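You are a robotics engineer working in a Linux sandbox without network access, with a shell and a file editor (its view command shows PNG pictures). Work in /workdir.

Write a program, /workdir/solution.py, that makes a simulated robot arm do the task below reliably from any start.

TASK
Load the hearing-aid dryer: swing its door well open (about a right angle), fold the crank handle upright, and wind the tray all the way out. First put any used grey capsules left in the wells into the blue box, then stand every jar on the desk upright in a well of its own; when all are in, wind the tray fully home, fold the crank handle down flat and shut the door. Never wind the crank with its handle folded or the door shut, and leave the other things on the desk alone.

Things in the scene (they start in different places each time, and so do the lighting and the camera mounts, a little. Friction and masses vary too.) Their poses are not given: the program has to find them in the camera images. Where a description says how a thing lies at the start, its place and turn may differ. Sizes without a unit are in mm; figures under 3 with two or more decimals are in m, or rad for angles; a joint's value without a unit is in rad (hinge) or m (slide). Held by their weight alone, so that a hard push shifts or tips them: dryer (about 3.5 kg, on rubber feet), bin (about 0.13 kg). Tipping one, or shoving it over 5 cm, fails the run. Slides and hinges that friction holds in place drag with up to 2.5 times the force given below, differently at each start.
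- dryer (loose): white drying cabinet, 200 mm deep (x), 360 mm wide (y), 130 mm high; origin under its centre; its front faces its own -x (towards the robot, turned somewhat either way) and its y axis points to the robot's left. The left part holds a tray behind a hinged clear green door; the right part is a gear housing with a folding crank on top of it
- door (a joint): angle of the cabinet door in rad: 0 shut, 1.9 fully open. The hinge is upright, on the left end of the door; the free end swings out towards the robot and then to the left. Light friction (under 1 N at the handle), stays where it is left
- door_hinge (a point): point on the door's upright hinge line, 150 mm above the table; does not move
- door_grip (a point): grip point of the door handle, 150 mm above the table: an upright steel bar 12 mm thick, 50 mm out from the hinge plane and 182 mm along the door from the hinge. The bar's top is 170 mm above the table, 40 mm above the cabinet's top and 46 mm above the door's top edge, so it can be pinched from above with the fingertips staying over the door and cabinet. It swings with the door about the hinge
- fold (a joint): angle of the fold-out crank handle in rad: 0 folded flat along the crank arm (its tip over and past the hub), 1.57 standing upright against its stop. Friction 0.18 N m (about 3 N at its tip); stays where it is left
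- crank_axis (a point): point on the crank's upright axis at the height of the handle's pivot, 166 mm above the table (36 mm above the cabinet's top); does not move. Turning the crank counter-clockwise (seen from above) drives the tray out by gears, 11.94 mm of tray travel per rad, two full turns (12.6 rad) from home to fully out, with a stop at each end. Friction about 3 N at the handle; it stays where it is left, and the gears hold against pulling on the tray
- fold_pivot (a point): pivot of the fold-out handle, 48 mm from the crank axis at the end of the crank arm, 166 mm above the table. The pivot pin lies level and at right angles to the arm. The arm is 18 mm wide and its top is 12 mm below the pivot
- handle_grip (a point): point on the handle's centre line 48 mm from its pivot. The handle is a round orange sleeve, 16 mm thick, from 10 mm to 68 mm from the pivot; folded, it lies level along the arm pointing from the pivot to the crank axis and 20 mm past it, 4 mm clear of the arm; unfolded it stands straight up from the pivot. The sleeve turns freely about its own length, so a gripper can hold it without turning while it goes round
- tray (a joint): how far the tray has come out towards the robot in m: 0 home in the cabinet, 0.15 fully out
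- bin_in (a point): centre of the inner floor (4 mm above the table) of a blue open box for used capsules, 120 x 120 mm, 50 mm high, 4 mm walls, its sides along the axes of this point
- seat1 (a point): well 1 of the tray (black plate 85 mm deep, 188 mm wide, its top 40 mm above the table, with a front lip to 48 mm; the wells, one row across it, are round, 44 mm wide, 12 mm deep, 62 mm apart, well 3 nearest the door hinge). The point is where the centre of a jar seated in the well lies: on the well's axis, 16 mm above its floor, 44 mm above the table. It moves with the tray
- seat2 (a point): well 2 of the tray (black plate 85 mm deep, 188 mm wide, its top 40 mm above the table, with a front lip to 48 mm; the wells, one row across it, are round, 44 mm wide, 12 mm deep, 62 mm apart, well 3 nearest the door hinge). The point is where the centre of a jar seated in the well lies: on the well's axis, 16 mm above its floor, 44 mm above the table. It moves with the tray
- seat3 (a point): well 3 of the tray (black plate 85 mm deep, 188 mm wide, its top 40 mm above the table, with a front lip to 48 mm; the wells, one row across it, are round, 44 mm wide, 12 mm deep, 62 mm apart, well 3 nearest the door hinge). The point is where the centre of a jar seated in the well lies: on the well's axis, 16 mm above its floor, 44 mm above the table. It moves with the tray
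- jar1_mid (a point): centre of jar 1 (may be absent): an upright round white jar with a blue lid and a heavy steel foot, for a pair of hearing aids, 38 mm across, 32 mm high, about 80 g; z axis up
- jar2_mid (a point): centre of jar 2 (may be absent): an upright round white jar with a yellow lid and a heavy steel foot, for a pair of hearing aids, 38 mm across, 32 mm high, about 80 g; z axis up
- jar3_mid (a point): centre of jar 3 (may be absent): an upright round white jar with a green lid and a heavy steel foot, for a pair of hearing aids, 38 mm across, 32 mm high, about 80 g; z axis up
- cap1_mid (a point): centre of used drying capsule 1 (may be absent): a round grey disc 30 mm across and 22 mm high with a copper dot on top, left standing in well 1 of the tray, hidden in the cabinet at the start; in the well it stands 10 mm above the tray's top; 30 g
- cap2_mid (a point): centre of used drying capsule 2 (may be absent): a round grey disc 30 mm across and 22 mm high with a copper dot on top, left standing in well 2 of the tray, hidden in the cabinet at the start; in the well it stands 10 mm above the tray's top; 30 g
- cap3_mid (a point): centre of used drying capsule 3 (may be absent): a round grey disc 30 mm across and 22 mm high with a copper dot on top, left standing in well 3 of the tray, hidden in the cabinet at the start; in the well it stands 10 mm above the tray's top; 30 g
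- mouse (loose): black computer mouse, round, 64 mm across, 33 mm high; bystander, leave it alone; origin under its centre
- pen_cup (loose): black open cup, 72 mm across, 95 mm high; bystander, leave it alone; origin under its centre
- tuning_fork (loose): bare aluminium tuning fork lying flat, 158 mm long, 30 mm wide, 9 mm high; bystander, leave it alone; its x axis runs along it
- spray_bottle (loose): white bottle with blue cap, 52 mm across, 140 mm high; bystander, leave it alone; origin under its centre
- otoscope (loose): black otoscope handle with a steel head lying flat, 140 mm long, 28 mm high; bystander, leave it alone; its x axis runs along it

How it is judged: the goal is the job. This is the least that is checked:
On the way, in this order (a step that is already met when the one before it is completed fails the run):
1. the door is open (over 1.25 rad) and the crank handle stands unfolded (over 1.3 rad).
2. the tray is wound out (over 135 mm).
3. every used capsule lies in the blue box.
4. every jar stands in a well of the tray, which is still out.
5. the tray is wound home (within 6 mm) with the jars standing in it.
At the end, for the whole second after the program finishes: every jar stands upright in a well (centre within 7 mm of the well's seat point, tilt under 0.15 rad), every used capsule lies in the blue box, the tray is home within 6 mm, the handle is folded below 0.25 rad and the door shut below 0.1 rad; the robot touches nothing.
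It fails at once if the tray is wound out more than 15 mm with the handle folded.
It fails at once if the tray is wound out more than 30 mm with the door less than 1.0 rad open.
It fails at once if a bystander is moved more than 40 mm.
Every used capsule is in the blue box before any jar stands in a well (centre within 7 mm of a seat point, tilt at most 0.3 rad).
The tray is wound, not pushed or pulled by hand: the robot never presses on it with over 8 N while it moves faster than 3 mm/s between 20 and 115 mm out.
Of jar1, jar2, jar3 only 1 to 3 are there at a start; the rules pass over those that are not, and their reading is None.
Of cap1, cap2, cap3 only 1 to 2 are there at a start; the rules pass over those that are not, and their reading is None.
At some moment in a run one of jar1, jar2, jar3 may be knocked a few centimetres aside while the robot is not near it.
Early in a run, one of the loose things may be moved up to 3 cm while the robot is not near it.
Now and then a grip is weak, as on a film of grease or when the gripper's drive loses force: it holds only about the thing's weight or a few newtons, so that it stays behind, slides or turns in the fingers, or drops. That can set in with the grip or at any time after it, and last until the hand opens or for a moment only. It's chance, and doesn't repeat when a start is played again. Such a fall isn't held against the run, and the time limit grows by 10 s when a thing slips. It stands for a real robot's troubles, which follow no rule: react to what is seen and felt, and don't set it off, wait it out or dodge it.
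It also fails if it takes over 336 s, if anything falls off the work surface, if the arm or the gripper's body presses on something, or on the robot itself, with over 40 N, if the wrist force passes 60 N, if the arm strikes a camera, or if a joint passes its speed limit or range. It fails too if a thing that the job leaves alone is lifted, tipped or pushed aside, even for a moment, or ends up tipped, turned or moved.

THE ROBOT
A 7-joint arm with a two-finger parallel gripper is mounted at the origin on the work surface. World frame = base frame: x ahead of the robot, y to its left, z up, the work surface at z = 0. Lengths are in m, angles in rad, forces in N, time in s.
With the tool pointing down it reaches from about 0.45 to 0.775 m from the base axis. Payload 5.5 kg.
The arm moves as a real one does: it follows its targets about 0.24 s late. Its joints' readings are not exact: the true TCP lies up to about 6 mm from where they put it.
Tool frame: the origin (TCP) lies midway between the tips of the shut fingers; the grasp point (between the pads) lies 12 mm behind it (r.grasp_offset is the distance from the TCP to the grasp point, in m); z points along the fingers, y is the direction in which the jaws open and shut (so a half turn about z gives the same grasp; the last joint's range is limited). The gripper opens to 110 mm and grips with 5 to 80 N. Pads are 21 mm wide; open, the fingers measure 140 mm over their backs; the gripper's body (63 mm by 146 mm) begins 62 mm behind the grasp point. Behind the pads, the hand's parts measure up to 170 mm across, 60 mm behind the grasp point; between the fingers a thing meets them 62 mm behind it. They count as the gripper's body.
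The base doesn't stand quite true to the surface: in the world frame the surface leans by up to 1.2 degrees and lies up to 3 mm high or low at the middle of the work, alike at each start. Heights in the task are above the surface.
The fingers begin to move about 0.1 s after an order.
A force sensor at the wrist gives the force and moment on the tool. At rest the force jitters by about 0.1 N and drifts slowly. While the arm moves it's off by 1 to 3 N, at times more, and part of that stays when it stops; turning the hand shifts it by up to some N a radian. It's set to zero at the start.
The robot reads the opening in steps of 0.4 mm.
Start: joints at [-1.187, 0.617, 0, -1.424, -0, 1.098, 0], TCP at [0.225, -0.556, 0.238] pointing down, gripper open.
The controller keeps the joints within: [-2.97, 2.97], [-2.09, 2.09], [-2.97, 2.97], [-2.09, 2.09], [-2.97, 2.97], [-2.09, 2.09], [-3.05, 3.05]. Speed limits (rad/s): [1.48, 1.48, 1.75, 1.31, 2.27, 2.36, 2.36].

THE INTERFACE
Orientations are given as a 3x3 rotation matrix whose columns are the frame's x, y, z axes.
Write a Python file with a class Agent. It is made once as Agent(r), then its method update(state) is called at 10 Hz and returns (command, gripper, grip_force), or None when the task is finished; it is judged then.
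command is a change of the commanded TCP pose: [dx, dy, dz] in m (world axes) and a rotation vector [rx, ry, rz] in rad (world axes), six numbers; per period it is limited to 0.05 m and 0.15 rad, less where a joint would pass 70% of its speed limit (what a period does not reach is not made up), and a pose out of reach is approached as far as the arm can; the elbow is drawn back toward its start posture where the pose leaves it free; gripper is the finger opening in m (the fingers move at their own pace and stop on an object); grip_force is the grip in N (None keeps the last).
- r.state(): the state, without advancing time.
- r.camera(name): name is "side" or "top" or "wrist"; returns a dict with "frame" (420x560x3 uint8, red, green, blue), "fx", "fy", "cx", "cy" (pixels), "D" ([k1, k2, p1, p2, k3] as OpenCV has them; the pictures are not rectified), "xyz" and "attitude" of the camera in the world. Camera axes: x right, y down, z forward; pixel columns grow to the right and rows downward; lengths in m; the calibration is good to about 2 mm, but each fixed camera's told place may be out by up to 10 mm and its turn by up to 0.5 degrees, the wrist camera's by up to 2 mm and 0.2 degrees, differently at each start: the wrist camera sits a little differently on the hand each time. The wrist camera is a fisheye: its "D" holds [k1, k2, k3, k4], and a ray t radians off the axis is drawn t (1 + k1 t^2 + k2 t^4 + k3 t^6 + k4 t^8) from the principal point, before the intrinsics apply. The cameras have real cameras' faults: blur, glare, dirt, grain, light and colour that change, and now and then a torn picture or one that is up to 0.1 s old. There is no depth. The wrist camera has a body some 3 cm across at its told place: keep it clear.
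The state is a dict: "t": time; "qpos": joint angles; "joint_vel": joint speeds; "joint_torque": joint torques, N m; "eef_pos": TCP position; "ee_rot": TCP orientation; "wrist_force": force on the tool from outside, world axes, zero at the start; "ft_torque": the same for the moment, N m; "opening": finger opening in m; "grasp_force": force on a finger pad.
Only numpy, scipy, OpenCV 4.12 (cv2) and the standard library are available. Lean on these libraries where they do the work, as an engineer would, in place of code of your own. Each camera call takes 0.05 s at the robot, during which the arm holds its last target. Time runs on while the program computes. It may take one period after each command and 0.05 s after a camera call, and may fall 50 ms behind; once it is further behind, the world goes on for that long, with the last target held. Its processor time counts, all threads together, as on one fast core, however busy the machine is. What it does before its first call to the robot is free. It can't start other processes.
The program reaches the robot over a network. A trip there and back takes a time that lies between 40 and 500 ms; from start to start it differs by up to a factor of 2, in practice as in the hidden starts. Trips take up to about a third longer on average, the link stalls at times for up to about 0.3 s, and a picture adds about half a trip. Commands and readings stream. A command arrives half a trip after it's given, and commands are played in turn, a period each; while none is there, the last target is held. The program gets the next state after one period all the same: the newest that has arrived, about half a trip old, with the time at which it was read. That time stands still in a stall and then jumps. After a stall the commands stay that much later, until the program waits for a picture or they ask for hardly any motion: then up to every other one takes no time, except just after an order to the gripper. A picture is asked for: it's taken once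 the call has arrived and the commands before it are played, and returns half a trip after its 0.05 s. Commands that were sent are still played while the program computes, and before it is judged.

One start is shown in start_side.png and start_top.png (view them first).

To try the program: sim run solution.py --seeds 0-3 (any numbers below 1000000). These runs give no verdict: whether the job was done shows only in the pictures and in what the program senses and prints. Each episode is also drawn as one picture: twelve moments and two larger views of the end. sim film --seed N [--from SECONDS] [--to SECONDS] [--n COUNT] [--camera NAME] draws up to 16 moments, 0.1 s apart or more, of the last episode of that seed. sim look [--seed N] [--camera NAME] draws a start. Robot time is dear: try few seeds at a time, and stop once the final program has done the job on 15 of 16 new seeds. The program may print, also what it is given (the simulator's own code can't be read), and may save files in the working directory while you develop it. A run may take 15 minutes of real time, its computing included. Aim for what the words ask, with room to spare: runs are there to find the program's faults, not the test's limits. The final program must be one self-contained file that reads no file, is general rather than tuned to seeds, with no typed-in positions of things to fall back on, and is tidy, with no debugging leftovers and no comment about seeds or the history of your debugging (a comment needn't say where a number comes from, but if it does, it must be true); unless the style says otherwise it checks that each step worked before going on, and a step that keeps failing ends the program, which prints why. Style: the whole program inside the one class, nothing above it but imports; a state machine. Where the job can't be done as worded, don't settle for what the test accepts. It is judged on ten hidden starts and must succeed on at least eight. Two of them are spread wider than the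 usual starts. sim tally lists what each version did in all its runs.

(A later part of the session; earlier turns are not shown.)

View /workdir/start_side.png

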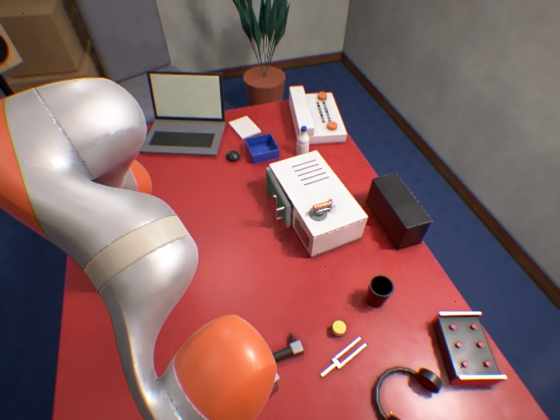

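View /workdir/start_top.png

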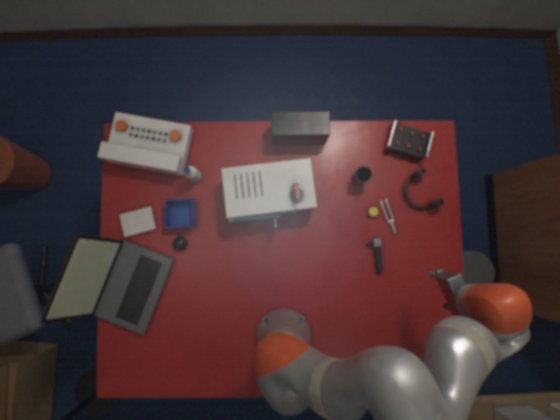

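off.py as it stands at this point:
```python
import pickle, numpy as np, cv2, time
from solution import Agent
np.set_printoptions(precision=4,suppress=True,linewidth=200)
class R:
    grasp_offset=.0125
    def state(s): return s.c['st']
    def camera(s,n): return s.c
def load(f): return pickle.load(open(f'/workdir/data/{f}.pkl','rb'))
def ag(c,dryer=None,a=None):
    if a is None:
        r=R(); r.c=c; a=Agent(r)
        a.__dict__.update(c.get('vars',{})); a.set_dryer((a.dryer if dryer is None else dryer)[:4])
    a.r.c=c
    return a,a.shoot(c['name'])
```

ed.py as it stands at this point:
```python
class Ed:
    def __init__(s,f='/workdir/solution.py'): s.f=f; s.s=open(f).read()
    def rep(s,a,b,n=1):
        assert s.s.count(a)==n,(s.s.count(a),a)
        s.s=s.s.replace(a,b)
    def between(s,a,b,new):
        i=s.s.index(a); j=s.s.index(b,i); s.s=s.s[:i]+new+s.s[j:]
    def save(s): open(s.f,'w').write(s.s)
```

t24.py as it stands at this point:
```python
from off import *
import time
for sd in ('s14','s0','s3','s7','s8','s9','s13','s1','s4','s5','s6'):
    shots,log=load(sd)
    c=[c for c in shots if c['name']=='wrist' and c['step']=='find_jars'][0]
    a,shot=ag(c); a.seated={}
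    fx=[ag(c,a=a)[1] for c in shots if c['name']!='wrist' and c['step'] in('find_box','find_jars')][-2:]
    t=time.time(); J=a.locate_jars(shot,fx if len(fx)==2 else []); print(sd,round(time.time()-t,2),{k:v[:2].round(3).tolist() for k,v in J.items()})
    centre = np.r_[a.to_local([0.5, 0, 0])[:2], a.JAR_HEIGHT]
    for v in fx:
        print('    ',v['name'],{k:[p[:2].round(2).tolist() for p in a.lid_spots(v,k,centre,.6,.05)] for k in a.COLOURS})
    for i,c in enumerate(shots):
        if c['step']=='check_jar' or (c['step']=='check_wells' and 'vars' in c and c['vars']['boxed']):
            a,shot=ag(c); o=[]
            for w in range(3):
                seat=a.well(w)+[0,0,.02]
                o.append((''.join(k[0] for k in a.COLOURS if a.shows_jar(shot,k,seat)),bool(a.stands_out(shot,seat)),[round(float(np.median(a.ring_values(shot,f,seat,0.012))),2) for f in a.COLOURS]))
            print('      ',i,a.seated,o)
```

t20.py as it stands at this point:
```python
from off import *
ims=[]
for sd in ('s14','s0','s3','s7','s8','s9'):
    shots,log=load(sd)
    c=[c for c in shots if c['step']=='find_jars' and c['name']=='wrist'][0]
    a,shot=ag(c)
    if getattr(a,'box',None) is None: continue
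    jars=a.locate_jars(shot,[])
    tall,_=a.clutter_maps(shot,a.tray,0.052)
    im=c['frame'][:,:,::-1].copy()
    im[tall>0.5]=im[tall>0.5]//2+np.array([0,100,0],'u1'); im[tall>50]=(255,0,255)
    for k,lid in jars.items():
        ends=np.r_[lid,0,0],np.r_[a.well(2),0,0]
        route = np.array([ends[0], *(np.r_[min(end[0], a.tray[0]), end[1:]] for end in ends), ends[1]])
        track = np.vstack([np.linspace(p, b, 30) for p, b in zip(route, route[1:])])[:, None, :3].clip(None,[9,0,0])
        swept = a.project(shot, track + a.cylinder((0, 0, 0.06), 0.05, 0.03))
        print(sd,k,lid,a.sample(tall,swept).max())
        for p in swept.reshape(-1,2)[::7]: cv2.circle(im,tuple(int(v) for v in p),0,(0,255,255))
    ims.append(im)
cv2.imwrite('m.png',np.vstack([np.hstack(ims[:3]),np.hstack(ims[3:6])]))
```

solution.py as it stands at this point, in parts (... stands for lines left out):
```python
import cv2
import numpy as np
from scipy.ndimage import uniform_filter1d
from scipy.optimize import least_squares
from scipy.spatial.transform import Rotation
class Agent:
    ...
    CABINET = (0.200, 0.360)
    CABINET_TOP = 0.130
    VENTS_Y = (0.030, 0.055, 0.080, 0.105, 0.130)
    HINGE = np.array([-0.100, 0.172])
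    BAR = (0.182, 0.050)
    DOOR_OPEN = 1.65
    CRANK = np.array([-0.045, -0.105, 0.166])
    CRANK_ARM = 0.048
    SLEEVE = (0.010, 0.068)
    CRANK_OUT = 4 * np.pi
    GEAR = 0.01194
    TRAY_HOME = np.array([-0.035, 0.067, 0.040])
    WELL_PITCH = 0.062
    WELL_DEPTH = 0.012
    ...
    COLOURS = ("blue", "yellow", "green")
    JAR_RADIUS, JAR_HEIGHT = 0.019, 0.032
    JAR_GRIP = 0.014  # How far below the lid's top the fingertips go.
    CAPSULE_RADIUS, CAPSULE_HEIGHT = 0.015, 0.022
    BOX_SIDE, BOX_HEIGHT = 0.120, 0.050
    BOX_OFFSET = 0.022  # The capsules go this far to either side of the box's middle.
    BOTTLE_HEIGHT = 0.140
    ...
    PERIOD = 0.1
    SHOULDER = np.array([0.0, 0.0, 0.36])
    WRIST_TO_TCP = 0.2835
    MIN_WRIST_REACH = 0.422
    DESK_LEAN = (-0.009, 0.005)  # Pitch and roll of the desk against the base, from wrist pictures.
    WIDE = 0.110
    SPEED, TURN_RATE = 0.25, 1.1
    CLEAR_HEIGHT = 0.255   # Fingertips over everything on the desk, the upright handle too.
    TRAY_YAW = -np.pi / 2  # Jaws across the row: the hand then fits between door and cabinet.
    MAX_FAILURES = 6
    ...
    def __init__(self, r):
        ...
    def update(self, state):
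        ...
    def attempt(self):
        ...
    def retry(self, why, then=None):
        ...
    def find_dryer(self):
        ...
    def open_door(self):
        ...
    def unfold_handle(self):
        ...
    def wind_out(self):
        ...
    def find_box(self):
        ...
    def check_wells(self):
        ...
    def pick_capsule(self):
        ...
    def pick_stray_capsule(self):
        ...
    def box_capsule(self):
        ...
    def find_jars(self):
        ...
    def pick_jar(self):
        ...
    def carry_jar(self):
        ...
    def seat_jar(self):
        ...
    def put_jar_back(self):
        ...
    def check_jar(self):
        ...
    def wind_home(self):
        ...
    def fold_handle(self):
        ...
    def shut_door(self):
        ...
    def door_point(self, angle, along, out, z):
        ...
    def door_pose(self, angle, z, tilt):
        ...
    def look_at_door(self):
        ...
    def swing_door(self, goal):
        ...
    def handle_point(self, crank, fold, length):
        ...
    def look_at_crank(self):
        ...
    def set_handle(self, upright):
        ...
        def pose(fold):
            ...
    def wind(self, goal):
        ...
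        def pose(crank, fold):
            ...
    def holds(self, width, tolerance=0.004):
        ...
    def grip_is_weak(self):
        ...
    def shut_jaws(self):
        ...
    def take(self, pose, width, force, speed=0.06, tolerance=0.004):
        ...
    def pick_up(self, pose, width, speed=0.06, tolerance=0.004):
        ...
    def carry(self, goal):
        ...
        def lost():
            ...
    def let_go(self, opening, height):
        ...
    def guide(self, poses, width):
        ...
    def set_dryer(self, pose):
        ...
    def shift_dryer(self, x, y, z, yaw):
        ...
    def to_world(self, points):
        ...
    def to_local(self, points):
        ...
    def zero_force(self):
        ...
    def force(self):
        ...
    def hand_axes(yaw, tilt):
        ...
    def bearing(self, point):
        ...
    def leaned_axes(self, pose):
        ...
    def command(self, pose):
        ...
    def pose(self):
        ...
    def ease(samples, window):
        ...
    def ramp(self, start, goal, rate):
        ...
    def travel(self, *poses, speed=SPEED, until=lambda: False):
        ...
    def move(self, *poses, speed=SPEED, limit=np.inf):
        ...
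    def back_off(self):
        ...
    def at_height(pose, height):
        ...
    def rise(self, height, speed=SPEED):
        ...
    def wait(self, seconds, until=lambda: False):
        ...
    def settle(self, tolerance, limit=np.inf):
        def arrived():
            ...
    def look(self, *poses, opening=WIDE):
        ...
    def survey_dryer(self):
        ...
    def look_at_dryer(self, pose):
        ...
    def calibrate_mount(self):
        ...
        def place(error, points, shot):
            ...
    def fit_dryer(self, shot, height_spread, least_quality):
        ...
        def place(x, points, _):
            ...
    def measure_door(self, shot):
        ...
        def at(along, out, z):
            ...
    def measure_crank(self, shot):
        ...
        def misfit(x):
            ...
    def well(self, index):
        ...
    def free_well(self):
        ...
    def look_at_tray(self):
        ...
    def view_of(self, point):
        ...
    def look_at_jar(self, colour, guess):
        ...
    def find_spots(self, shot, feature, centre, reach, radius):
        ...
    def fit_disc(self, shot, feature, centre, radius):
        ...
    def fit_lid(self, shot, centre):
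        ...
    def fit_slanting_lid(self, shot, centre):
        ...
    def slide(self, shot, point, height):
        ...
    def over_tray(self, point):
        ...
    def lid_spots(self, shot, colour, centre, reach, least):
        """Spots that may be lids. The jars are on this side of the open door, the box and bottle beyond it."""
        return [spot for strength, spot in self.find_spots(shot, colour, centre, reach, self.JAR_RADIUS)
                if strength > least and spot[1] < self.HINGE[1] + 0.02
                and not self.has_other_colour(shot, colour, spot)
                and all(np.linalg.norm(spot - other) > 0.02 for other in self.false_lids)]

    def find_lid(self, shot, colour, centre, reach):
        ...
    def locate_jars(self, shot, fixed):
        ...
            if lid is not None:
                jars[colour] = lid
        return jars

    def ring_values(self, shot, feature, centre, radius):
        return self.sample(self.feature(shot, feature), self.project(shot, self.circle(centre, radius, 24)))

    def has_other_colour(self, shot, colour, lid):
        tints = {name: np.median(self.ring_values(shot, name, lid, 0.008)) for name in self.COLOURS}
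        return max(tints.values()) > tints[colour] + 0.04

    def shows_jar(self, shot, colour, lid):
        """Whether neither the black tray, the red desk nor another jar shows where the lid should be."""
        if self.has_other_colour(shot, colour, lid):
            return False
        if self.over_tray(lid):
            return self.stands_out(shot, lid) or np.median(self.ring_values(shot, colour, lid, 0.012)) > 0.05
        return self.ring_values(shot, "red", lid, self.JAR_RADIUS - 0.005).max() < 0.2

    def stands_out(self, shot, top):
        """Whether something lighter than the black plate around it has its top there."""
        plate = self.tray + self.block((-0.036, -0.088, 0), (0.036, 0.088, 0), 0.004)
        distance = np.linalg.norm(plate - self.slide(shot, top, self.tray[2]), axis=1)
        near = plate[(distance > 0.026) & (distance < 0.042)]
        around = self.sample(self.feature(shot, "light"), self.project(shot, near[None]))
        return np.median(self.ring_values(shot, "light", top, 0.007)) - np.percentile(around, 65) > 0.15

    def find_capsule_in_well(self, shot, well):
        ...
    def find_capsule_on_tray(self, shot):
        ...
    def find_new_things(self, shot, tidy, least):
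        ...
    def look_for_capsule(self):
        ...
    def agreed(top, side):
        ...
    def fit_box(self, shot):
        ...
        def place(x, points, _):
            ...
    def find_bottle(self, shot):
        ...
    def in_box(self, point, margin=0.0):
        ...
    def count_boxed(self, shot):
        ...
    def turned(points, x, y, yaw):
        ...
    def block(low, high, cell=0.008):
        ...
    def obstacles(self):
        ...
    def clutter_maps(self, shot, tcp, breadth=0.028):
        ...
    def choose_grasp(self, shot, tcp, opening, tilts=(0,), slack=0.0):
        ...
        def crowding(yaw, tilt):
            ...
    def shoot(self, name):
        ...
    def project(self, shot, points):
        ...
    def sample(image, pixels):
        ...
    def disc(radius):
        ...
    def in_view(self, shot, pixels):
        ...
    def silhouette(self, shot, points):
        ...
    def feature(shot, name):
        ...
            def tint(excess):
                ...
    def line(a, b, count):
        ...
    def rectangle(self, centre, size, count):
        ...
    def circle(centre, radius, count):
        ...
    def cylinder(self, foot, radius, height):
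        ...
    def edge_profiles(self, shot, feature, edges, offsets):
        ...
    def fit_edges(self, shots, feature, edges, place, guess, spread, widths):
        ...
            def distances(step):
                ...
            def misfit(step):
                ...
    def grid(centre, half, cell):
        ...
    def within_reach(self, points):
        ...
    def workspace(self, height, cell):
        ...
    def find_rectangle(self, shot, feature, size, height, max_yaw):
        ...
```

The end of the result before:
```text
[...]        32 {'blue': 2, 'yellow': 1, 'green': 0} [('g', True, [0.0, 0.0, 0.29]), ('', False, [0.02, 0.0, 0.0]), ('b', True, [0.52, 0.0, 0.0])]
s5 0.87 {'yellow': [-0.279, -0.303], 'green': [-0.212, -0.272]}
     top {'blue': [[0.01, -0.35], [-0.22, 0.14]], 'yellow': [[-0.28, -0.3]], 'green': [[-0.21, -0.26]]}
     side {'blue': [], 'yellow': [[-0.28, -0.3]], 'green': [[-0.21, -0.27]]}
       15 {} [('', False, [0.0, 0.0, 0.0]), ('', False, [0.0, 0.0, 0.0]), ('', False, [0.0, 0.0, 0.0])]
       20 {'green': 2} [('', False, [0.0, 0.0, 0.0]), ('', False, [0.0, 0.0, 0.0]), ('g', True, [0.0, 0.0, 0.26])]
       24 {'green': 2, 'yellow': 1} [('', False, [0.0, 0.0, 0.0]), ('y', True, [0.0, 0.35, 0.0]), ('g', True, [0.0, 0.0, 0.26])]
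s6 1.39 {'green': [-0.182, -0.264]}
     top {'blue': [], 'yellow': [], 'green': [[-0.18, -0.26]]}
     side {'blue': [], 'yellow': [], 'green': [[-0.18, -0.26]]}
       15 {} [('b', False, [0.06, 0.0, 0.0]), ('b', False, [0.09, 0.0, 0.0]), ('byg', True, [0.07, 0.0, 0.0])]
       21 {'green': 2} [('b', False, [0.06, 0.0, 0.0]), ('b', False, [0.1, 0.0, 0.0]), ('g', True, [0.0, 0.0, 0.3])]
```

```bash
cd /workdir && cat > t25.py <<'E'
from off import *
for sd in ('s14','s0','s3','s7','s8','s9','s13','s1','s4','s5','s6'):
    shots,log=load(sd)
    c=[c for c in shots if c['name']=='wrist' and c['step']=='find_jars'][0]
    a,shot=ag(c); a.seated={}
    J=a.locate_jars(shot,[])
    shot['tall']=a.clutter_maps(shot,a.tray,.052)[0]*(a.clutter_maps(shot,a.tray,.052)[0]>50)
    cup=[p for s,p in a.find_spots(shot,'tall',np.array([0,-.35,.095]),.25,.04)][:1]
    views=[shot]+[ag(c,a=a)[1] for c in shots if c['name']!='wrist' and c['step'] in('find_box','find_jars')][-2:]
    for v in views:
        L=a.feature(v,'light'); base=np.percentile(L[v['clear']],30)
        f=lambda p:round(float(np.median(a.ring_values(v,'light',p,.008))-base),2)
        print(sd,v['name'],round(np.exp(base)-20),{k:f(p) for k,p in J.items()},'cup',[f(p) for p in cup])
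E
python3 t25.py
```

```text
s14 wrist 40 {'blue': 0.96, 'yellow': 1.03, 'green': 0.82} cup [-1.05]
s14 top 73 {'blue': 0.66, 'yellow': 0.77, 'green': 0.6} cup [-0.05]
s14 side 53 {'blue': 1.03, 'yellow': 1.08, 'green': 0.88} cup [-0.86]
s0 wrist 84 {'blue': 0.64} cup [-0.98]
s0 top 77 {'blue': 0.51} cup [-0.98]
s0 side 86 {'blue': 0.66} cup [-1.49]
s3 wrist 29 {'blue': 0.92, 'yellow': 1.02, 'green': 0.93} cup [-0.89]
s3 top 66 {'blue': 0.74, 'yellow': 0.9, 'green': 0.81} cup [-0.93]
s3 side 75 {'blue': 0.77, 'yellow': 0.97, 'green': 0.96} cup [-1.49]
s7 wrist 46 {'blue': 0.98, 'yellow': 0.98, 'green': 0.83} cup []
s7 top 72 {'blue': 0.77, 'yellow': 0.95, 'green': 0.78} cup []
s7 side 101 {'blue': 0.72, 'yellow': 0.81, 'green': 0.76} cup []
s8 wrist 54 {'green': 0.85} cup [-1.23]
s8 top 17 {'green': 1.15} cup [-0.61]
s8 side 67 {'green': 1.08} cup [-0.29]
s9 wrist 56 {'blue': 0.75, 'yellow': 0.8} cup [-0.56]
s9 top 130 {'blue': 0.29, 'yellow': 0.56} cup [-0.62]
s9 side 83 {'blue': 0.52, 'yellow': 0.94} cup [-0.65]
s13 wrist 39 {'blue': 0.93, 'yellow': 0.99, 'green': 0.77} cup []
s13 top 75 {'blue': 0.41, 'yellow': 0.53, 'green': -0.01} cup []
s13 side 70 {'blue': 0.83, 'yellow': 0.97, 'green': 0.17} cup []
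s1 wrist 35 {'blue': 1.01} cup []
s1 top 72 {'blue': 0.17} cup []
s1 side 106 {'blue': 0.69} cup []
s4 wrist 52 {'blue': 0.9, 'green': 0.77} cup []
s4 top 78 {'blue': 0.76, 'green': 0.65} cup []
s4 side 59 {'blue': 0.92, 'green': 0.89} cup []
s5 wrist 32 {'yellow': 1.02, 'green': 0.84} cup [-0.96]
s5 top 105 {'yellow': 0.68, 'green': 0.52} cup [-0.7]
s5 side 129 {'yellow': 0.62, 'green': 0.59} cup [-1.43]
s6 wrist 60 {'green': 0.79} cup []
s6 top 71 {'green': 0.79} cup []
s6 side 27 {'green': 0.75} cup []
```

```bash
cd /workdir && python3 - <<'E'
from ed import Ed
e=Ed()
e.between('''    def has_other_colour(self''','''    def stands_out''','''    def may_be_lid(self, shot, colour, point):
        """Whether point is neither black nor of another lid's colour."""
        tints = {name: np.median(self.ring_values(shot, name, point, 0.008)) for name in self.COLOURS}
        desk = np.percentile(self.feature(shot, "light")[shot["clear"]], 30)
        light = np.median(self.ring_values(shot, "light", point, 0.008))
        return light > desk - 0.2 and tints[colour] > max(tints.values()) - 0.1

    def shows_jar(self, shot, colour, lid):
        """Whether the jar, however bleached by glare, covers the tray or the red desk at lid."""
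        if np.percentile(self.ring_values(shot, colour, lid, 0.014), 5) > 0.2:
            return True
        if self.over_tray(lid):
            return self.may_be_lid(shot, colour, lid) and self.stands_out(shot, lid)
        return self.may_be_lid(shot, colour, lid) and self.ring_values(shot, "red", lid, 0.014).max() < 0.2

''')
e.rep('''                if strength > least and spot[1] < self.HINGE[1] + 0.02
                and not self.has_other_colour(shot, colour, spot)
''','''                if strength > least and spot[1] < self.HINGE[1] + 0.02 and self.may_be_lid(shot, colour, spot)
''')
e.save()
E
python3 t24.py | sed -E 's/, \[[0-9., ]+\]\)/)/g'; sed -i "s/('s14','s0','s3','s7','s8','s9')/('s1','s4','s5','s6','s13','s7')/" t20.py; python3 t20.py
```

View /workdir/m.png

```text
s14 0.6 {'blue': [-0.311, -0.187], 'yellow': [-0.199, -0.405], 'green': [-0.337, -0.294]}
     top {'blue': [[-0.31, -0.17]], 'yellow': [[-0.2, -0.39]], 'green': [[-0.34, -0.28]]}
     side {'blue': [[-0.31, -0.19]], 'yellow': [[-0.2, -0.41]], 'green': [[-0.34, -0.3]]}
       15 {} [('', False), ('', False), ('byg', True)]
s0 1.36 {'blue': [-0.101, -0.391]}
     top {'blue': [[-0.09, -0.39]], 'yellow': [], 'green': []}
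     side {'blue': [[-0.1, -0.39]], 'yellow': [], 'green': []}
       14 {} [('', False), ('', False), ('', False)]
       19 {'blue': 2} [('', False), ('', False), ('b', True)]
s3 0.53 {'blue': [-0.182, -0.29], 'yellow': [-0.088, -0.33], 'green': [-0.199, -0.098]}
     top {'blue': [[-0.18, -0.29]], 'yellow': [[-0.08, -0.33], [-0.16, 0.1], [-0.2, 0.1], [-0.1, 0.09], [-0.1, 0.13], [-0.1, 0.06]], 'green': [[-0.2, -0.1]]}
     side {'blue': [[-0.18, -0.29]], 'yellow': [[-0.08, -0.33]], 'green': [[-0.2, -0.1]]}
       14 {} [('', False), ('', False), ('byg', True)]
       20 {'green': 2} [('', False), ('', False), ('g', True)]
       24 {'green': 2, 'blue': 1} [('', False), ('b', True), ('g', True)]
       28 {'green': 2, 'blue': 1, 'yellow': 0} [('y', True), ('b', True), ('g', True)]
s7 0.57 {'blue': [-0.194, -0.123], 'yellow': [-0.202, -0.333], 'green': [-0.046, -0.316]}
     top {'blue': [[-0.19, -0.12]], 'yellow': [[-0.2, -0.33]], 'green': [[-0.04, -0.31]]}
     side {'blue': [[-0.2, -0.12]], 'yellow': [[-0.2, -0.33]], 'green': [[-0.05, -0.31]]}
       14 {} [('', False), ('', False), ('', False)]
       19 {'blue': 2} [('', False), ('', False), ('b', True)]
       23 {'blue': 2, 'yellow': 1} [('', False), ('y', True), ('b', True)]
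       29 {'blue': 2, 'yellow': 1, 'green': 0} [('g', True), ('y', True), ('b', True)]
s8 1.37 {'green': [-0.213, -0.429]}
     top {'blue': [], 'yellow': [], 'green': [[-0.21, -0.43]]}
     side {'blue': [], 'yellow': [], 'green': [[-0.21, -0.44]]}
       16 {} [('', False), ('', False), ('', False)]
       21 {'green': 2} [('', False), ('', False), ('g', True)]
s9 0.93 {'blue': [-0.162, -0.417], 'yellow': [-0.343, -0.16]}
     top {'blue': [[-0.15, -0.41]], 'yellow': [[-0.33, -0.15]], 'green': []}
     side {'blue': [[-0.17, -0.41], [-0.19, 0.15]], 'yellow': [[-0.35, -0.16]], 'green': []}
       14 {} [('', False), ('byg', True), ('', False)]
       20 {'yellow': 2} [('', False), ('', False), ('y', True)]
       24 {'yellow': 2, 'blue': 1} [('', False), ('b', True), ('y', True)]
s13 0.42 {'blue': [-0.177, -0.238], 'yellow': [-0.046, -0.338], 'green': [-0.173, -0.16]}
     top {'blue': [[-0.17, -0.23]], 'yellow': [[-0.04, -0.33]], 'green': []}
     side {'blue': [[-0.18, -0.24]], 'yellow': [[-0.05, -0.34]], 'green': []}
       23 {} [('', False), ('', False), ('', False)]
s1 1.57 {'blue': [0.01, -0.333]}
     top {'blue': [[0.0, -0.31], [-0.21, 0.12]], 'yellow': [], 'green': []}
     side {'blue': [[0.01, -0.34]], 'yellow': [], 'green': []}
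       22 {} [('', False), ('', False), ('', False)]
       27 {'blue': 2} [('', False), ('', False), ('b', True)]
s4 0.91 {'blue': [-0.138, -0.262], 'green': [-0.12, -0.391]}
     top {'blue': [[-0.14, -0.25]], 'yellow': [], 'green': [[-0.13, -0.38]]}
     side {'blue': [[-0.14, -0.26]], 'yellow': [], 'green': [[-0.12, -0.39]]}
       15 {} [('', False), ('', False), ('byg', True)]
       21 {'blue': 2} [('', False), ('', False), ('b', True)]
       25 {'blue': 2, 'yellow': 1} [('', False), ('g', True), ('b', True)]
       32 {'blue': 2, 'yellow': 1, 'green': 0} [('g', True), ('', False), ('b', True)]
s5 0.94 {'yellow': [-0.279, -0.303], 'green': [-0.212, -0.272]}
     top {'blue': [[-0.22, 0.14]], 'yellow': [[-0.28, -0.3]], 'green': [[-0.21, -0.26]]}
     side {'blue': [], 'yellow': [[-0.28, -0.3]], 'green': [[-0.21, -0.27]]}
       15 {} [('', False), ('', False), ('', False)]
       20 {'green': 2} [('', False), ('', False), ('g', True)]
       24 {'green': 2, 'yellow': 1} [('', False), ('y', True), ('g', True)]
s6 1.5 {'green': [-0.182, -0.264]}
     top {'blue': [], 'yellow': [], 'green': [[-0.18, -0.26]]}
     side {'blue': [], 'yellow': [], 'green': [[-0.18, -0.26]]}
       15 {} [('', False), ('', False), ('byg', True)]
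       21 {'green': 2} [('', False), ('', False), ('g', True)]
s1 blue [ 0.0095 -0.3334  0.032 ] 0.0
s4 blue [-0.1383 -0.2618  0.032 ] 0.0
s4 green [-0.1197 -0.3908  0.032 ] 0.0
s5 yellow [-0.2791 -0.303   0.032 ] 0.0
s5 green [-0.2117 -0.2725  0.032 ] 0.0
s6 green [-0.1819 -0.2644  0.032 ] 0.0
s13 blue [-0.1768 -0.2379  0.032 ] 0.0
s13 yellow [-0.0459 -0.3375  0.032 ] 0.0
s13 green [-0.1732 -0.1603  0.032 ] 0.0
s7 blue [-0.1935 -0.1234  0.032 ] 0.0
s7 yellow [-0.2021 -0.3334  0.032 ] 0.0
s7 green [-0.0464 -0.3158  0.032 ] 0.0
```

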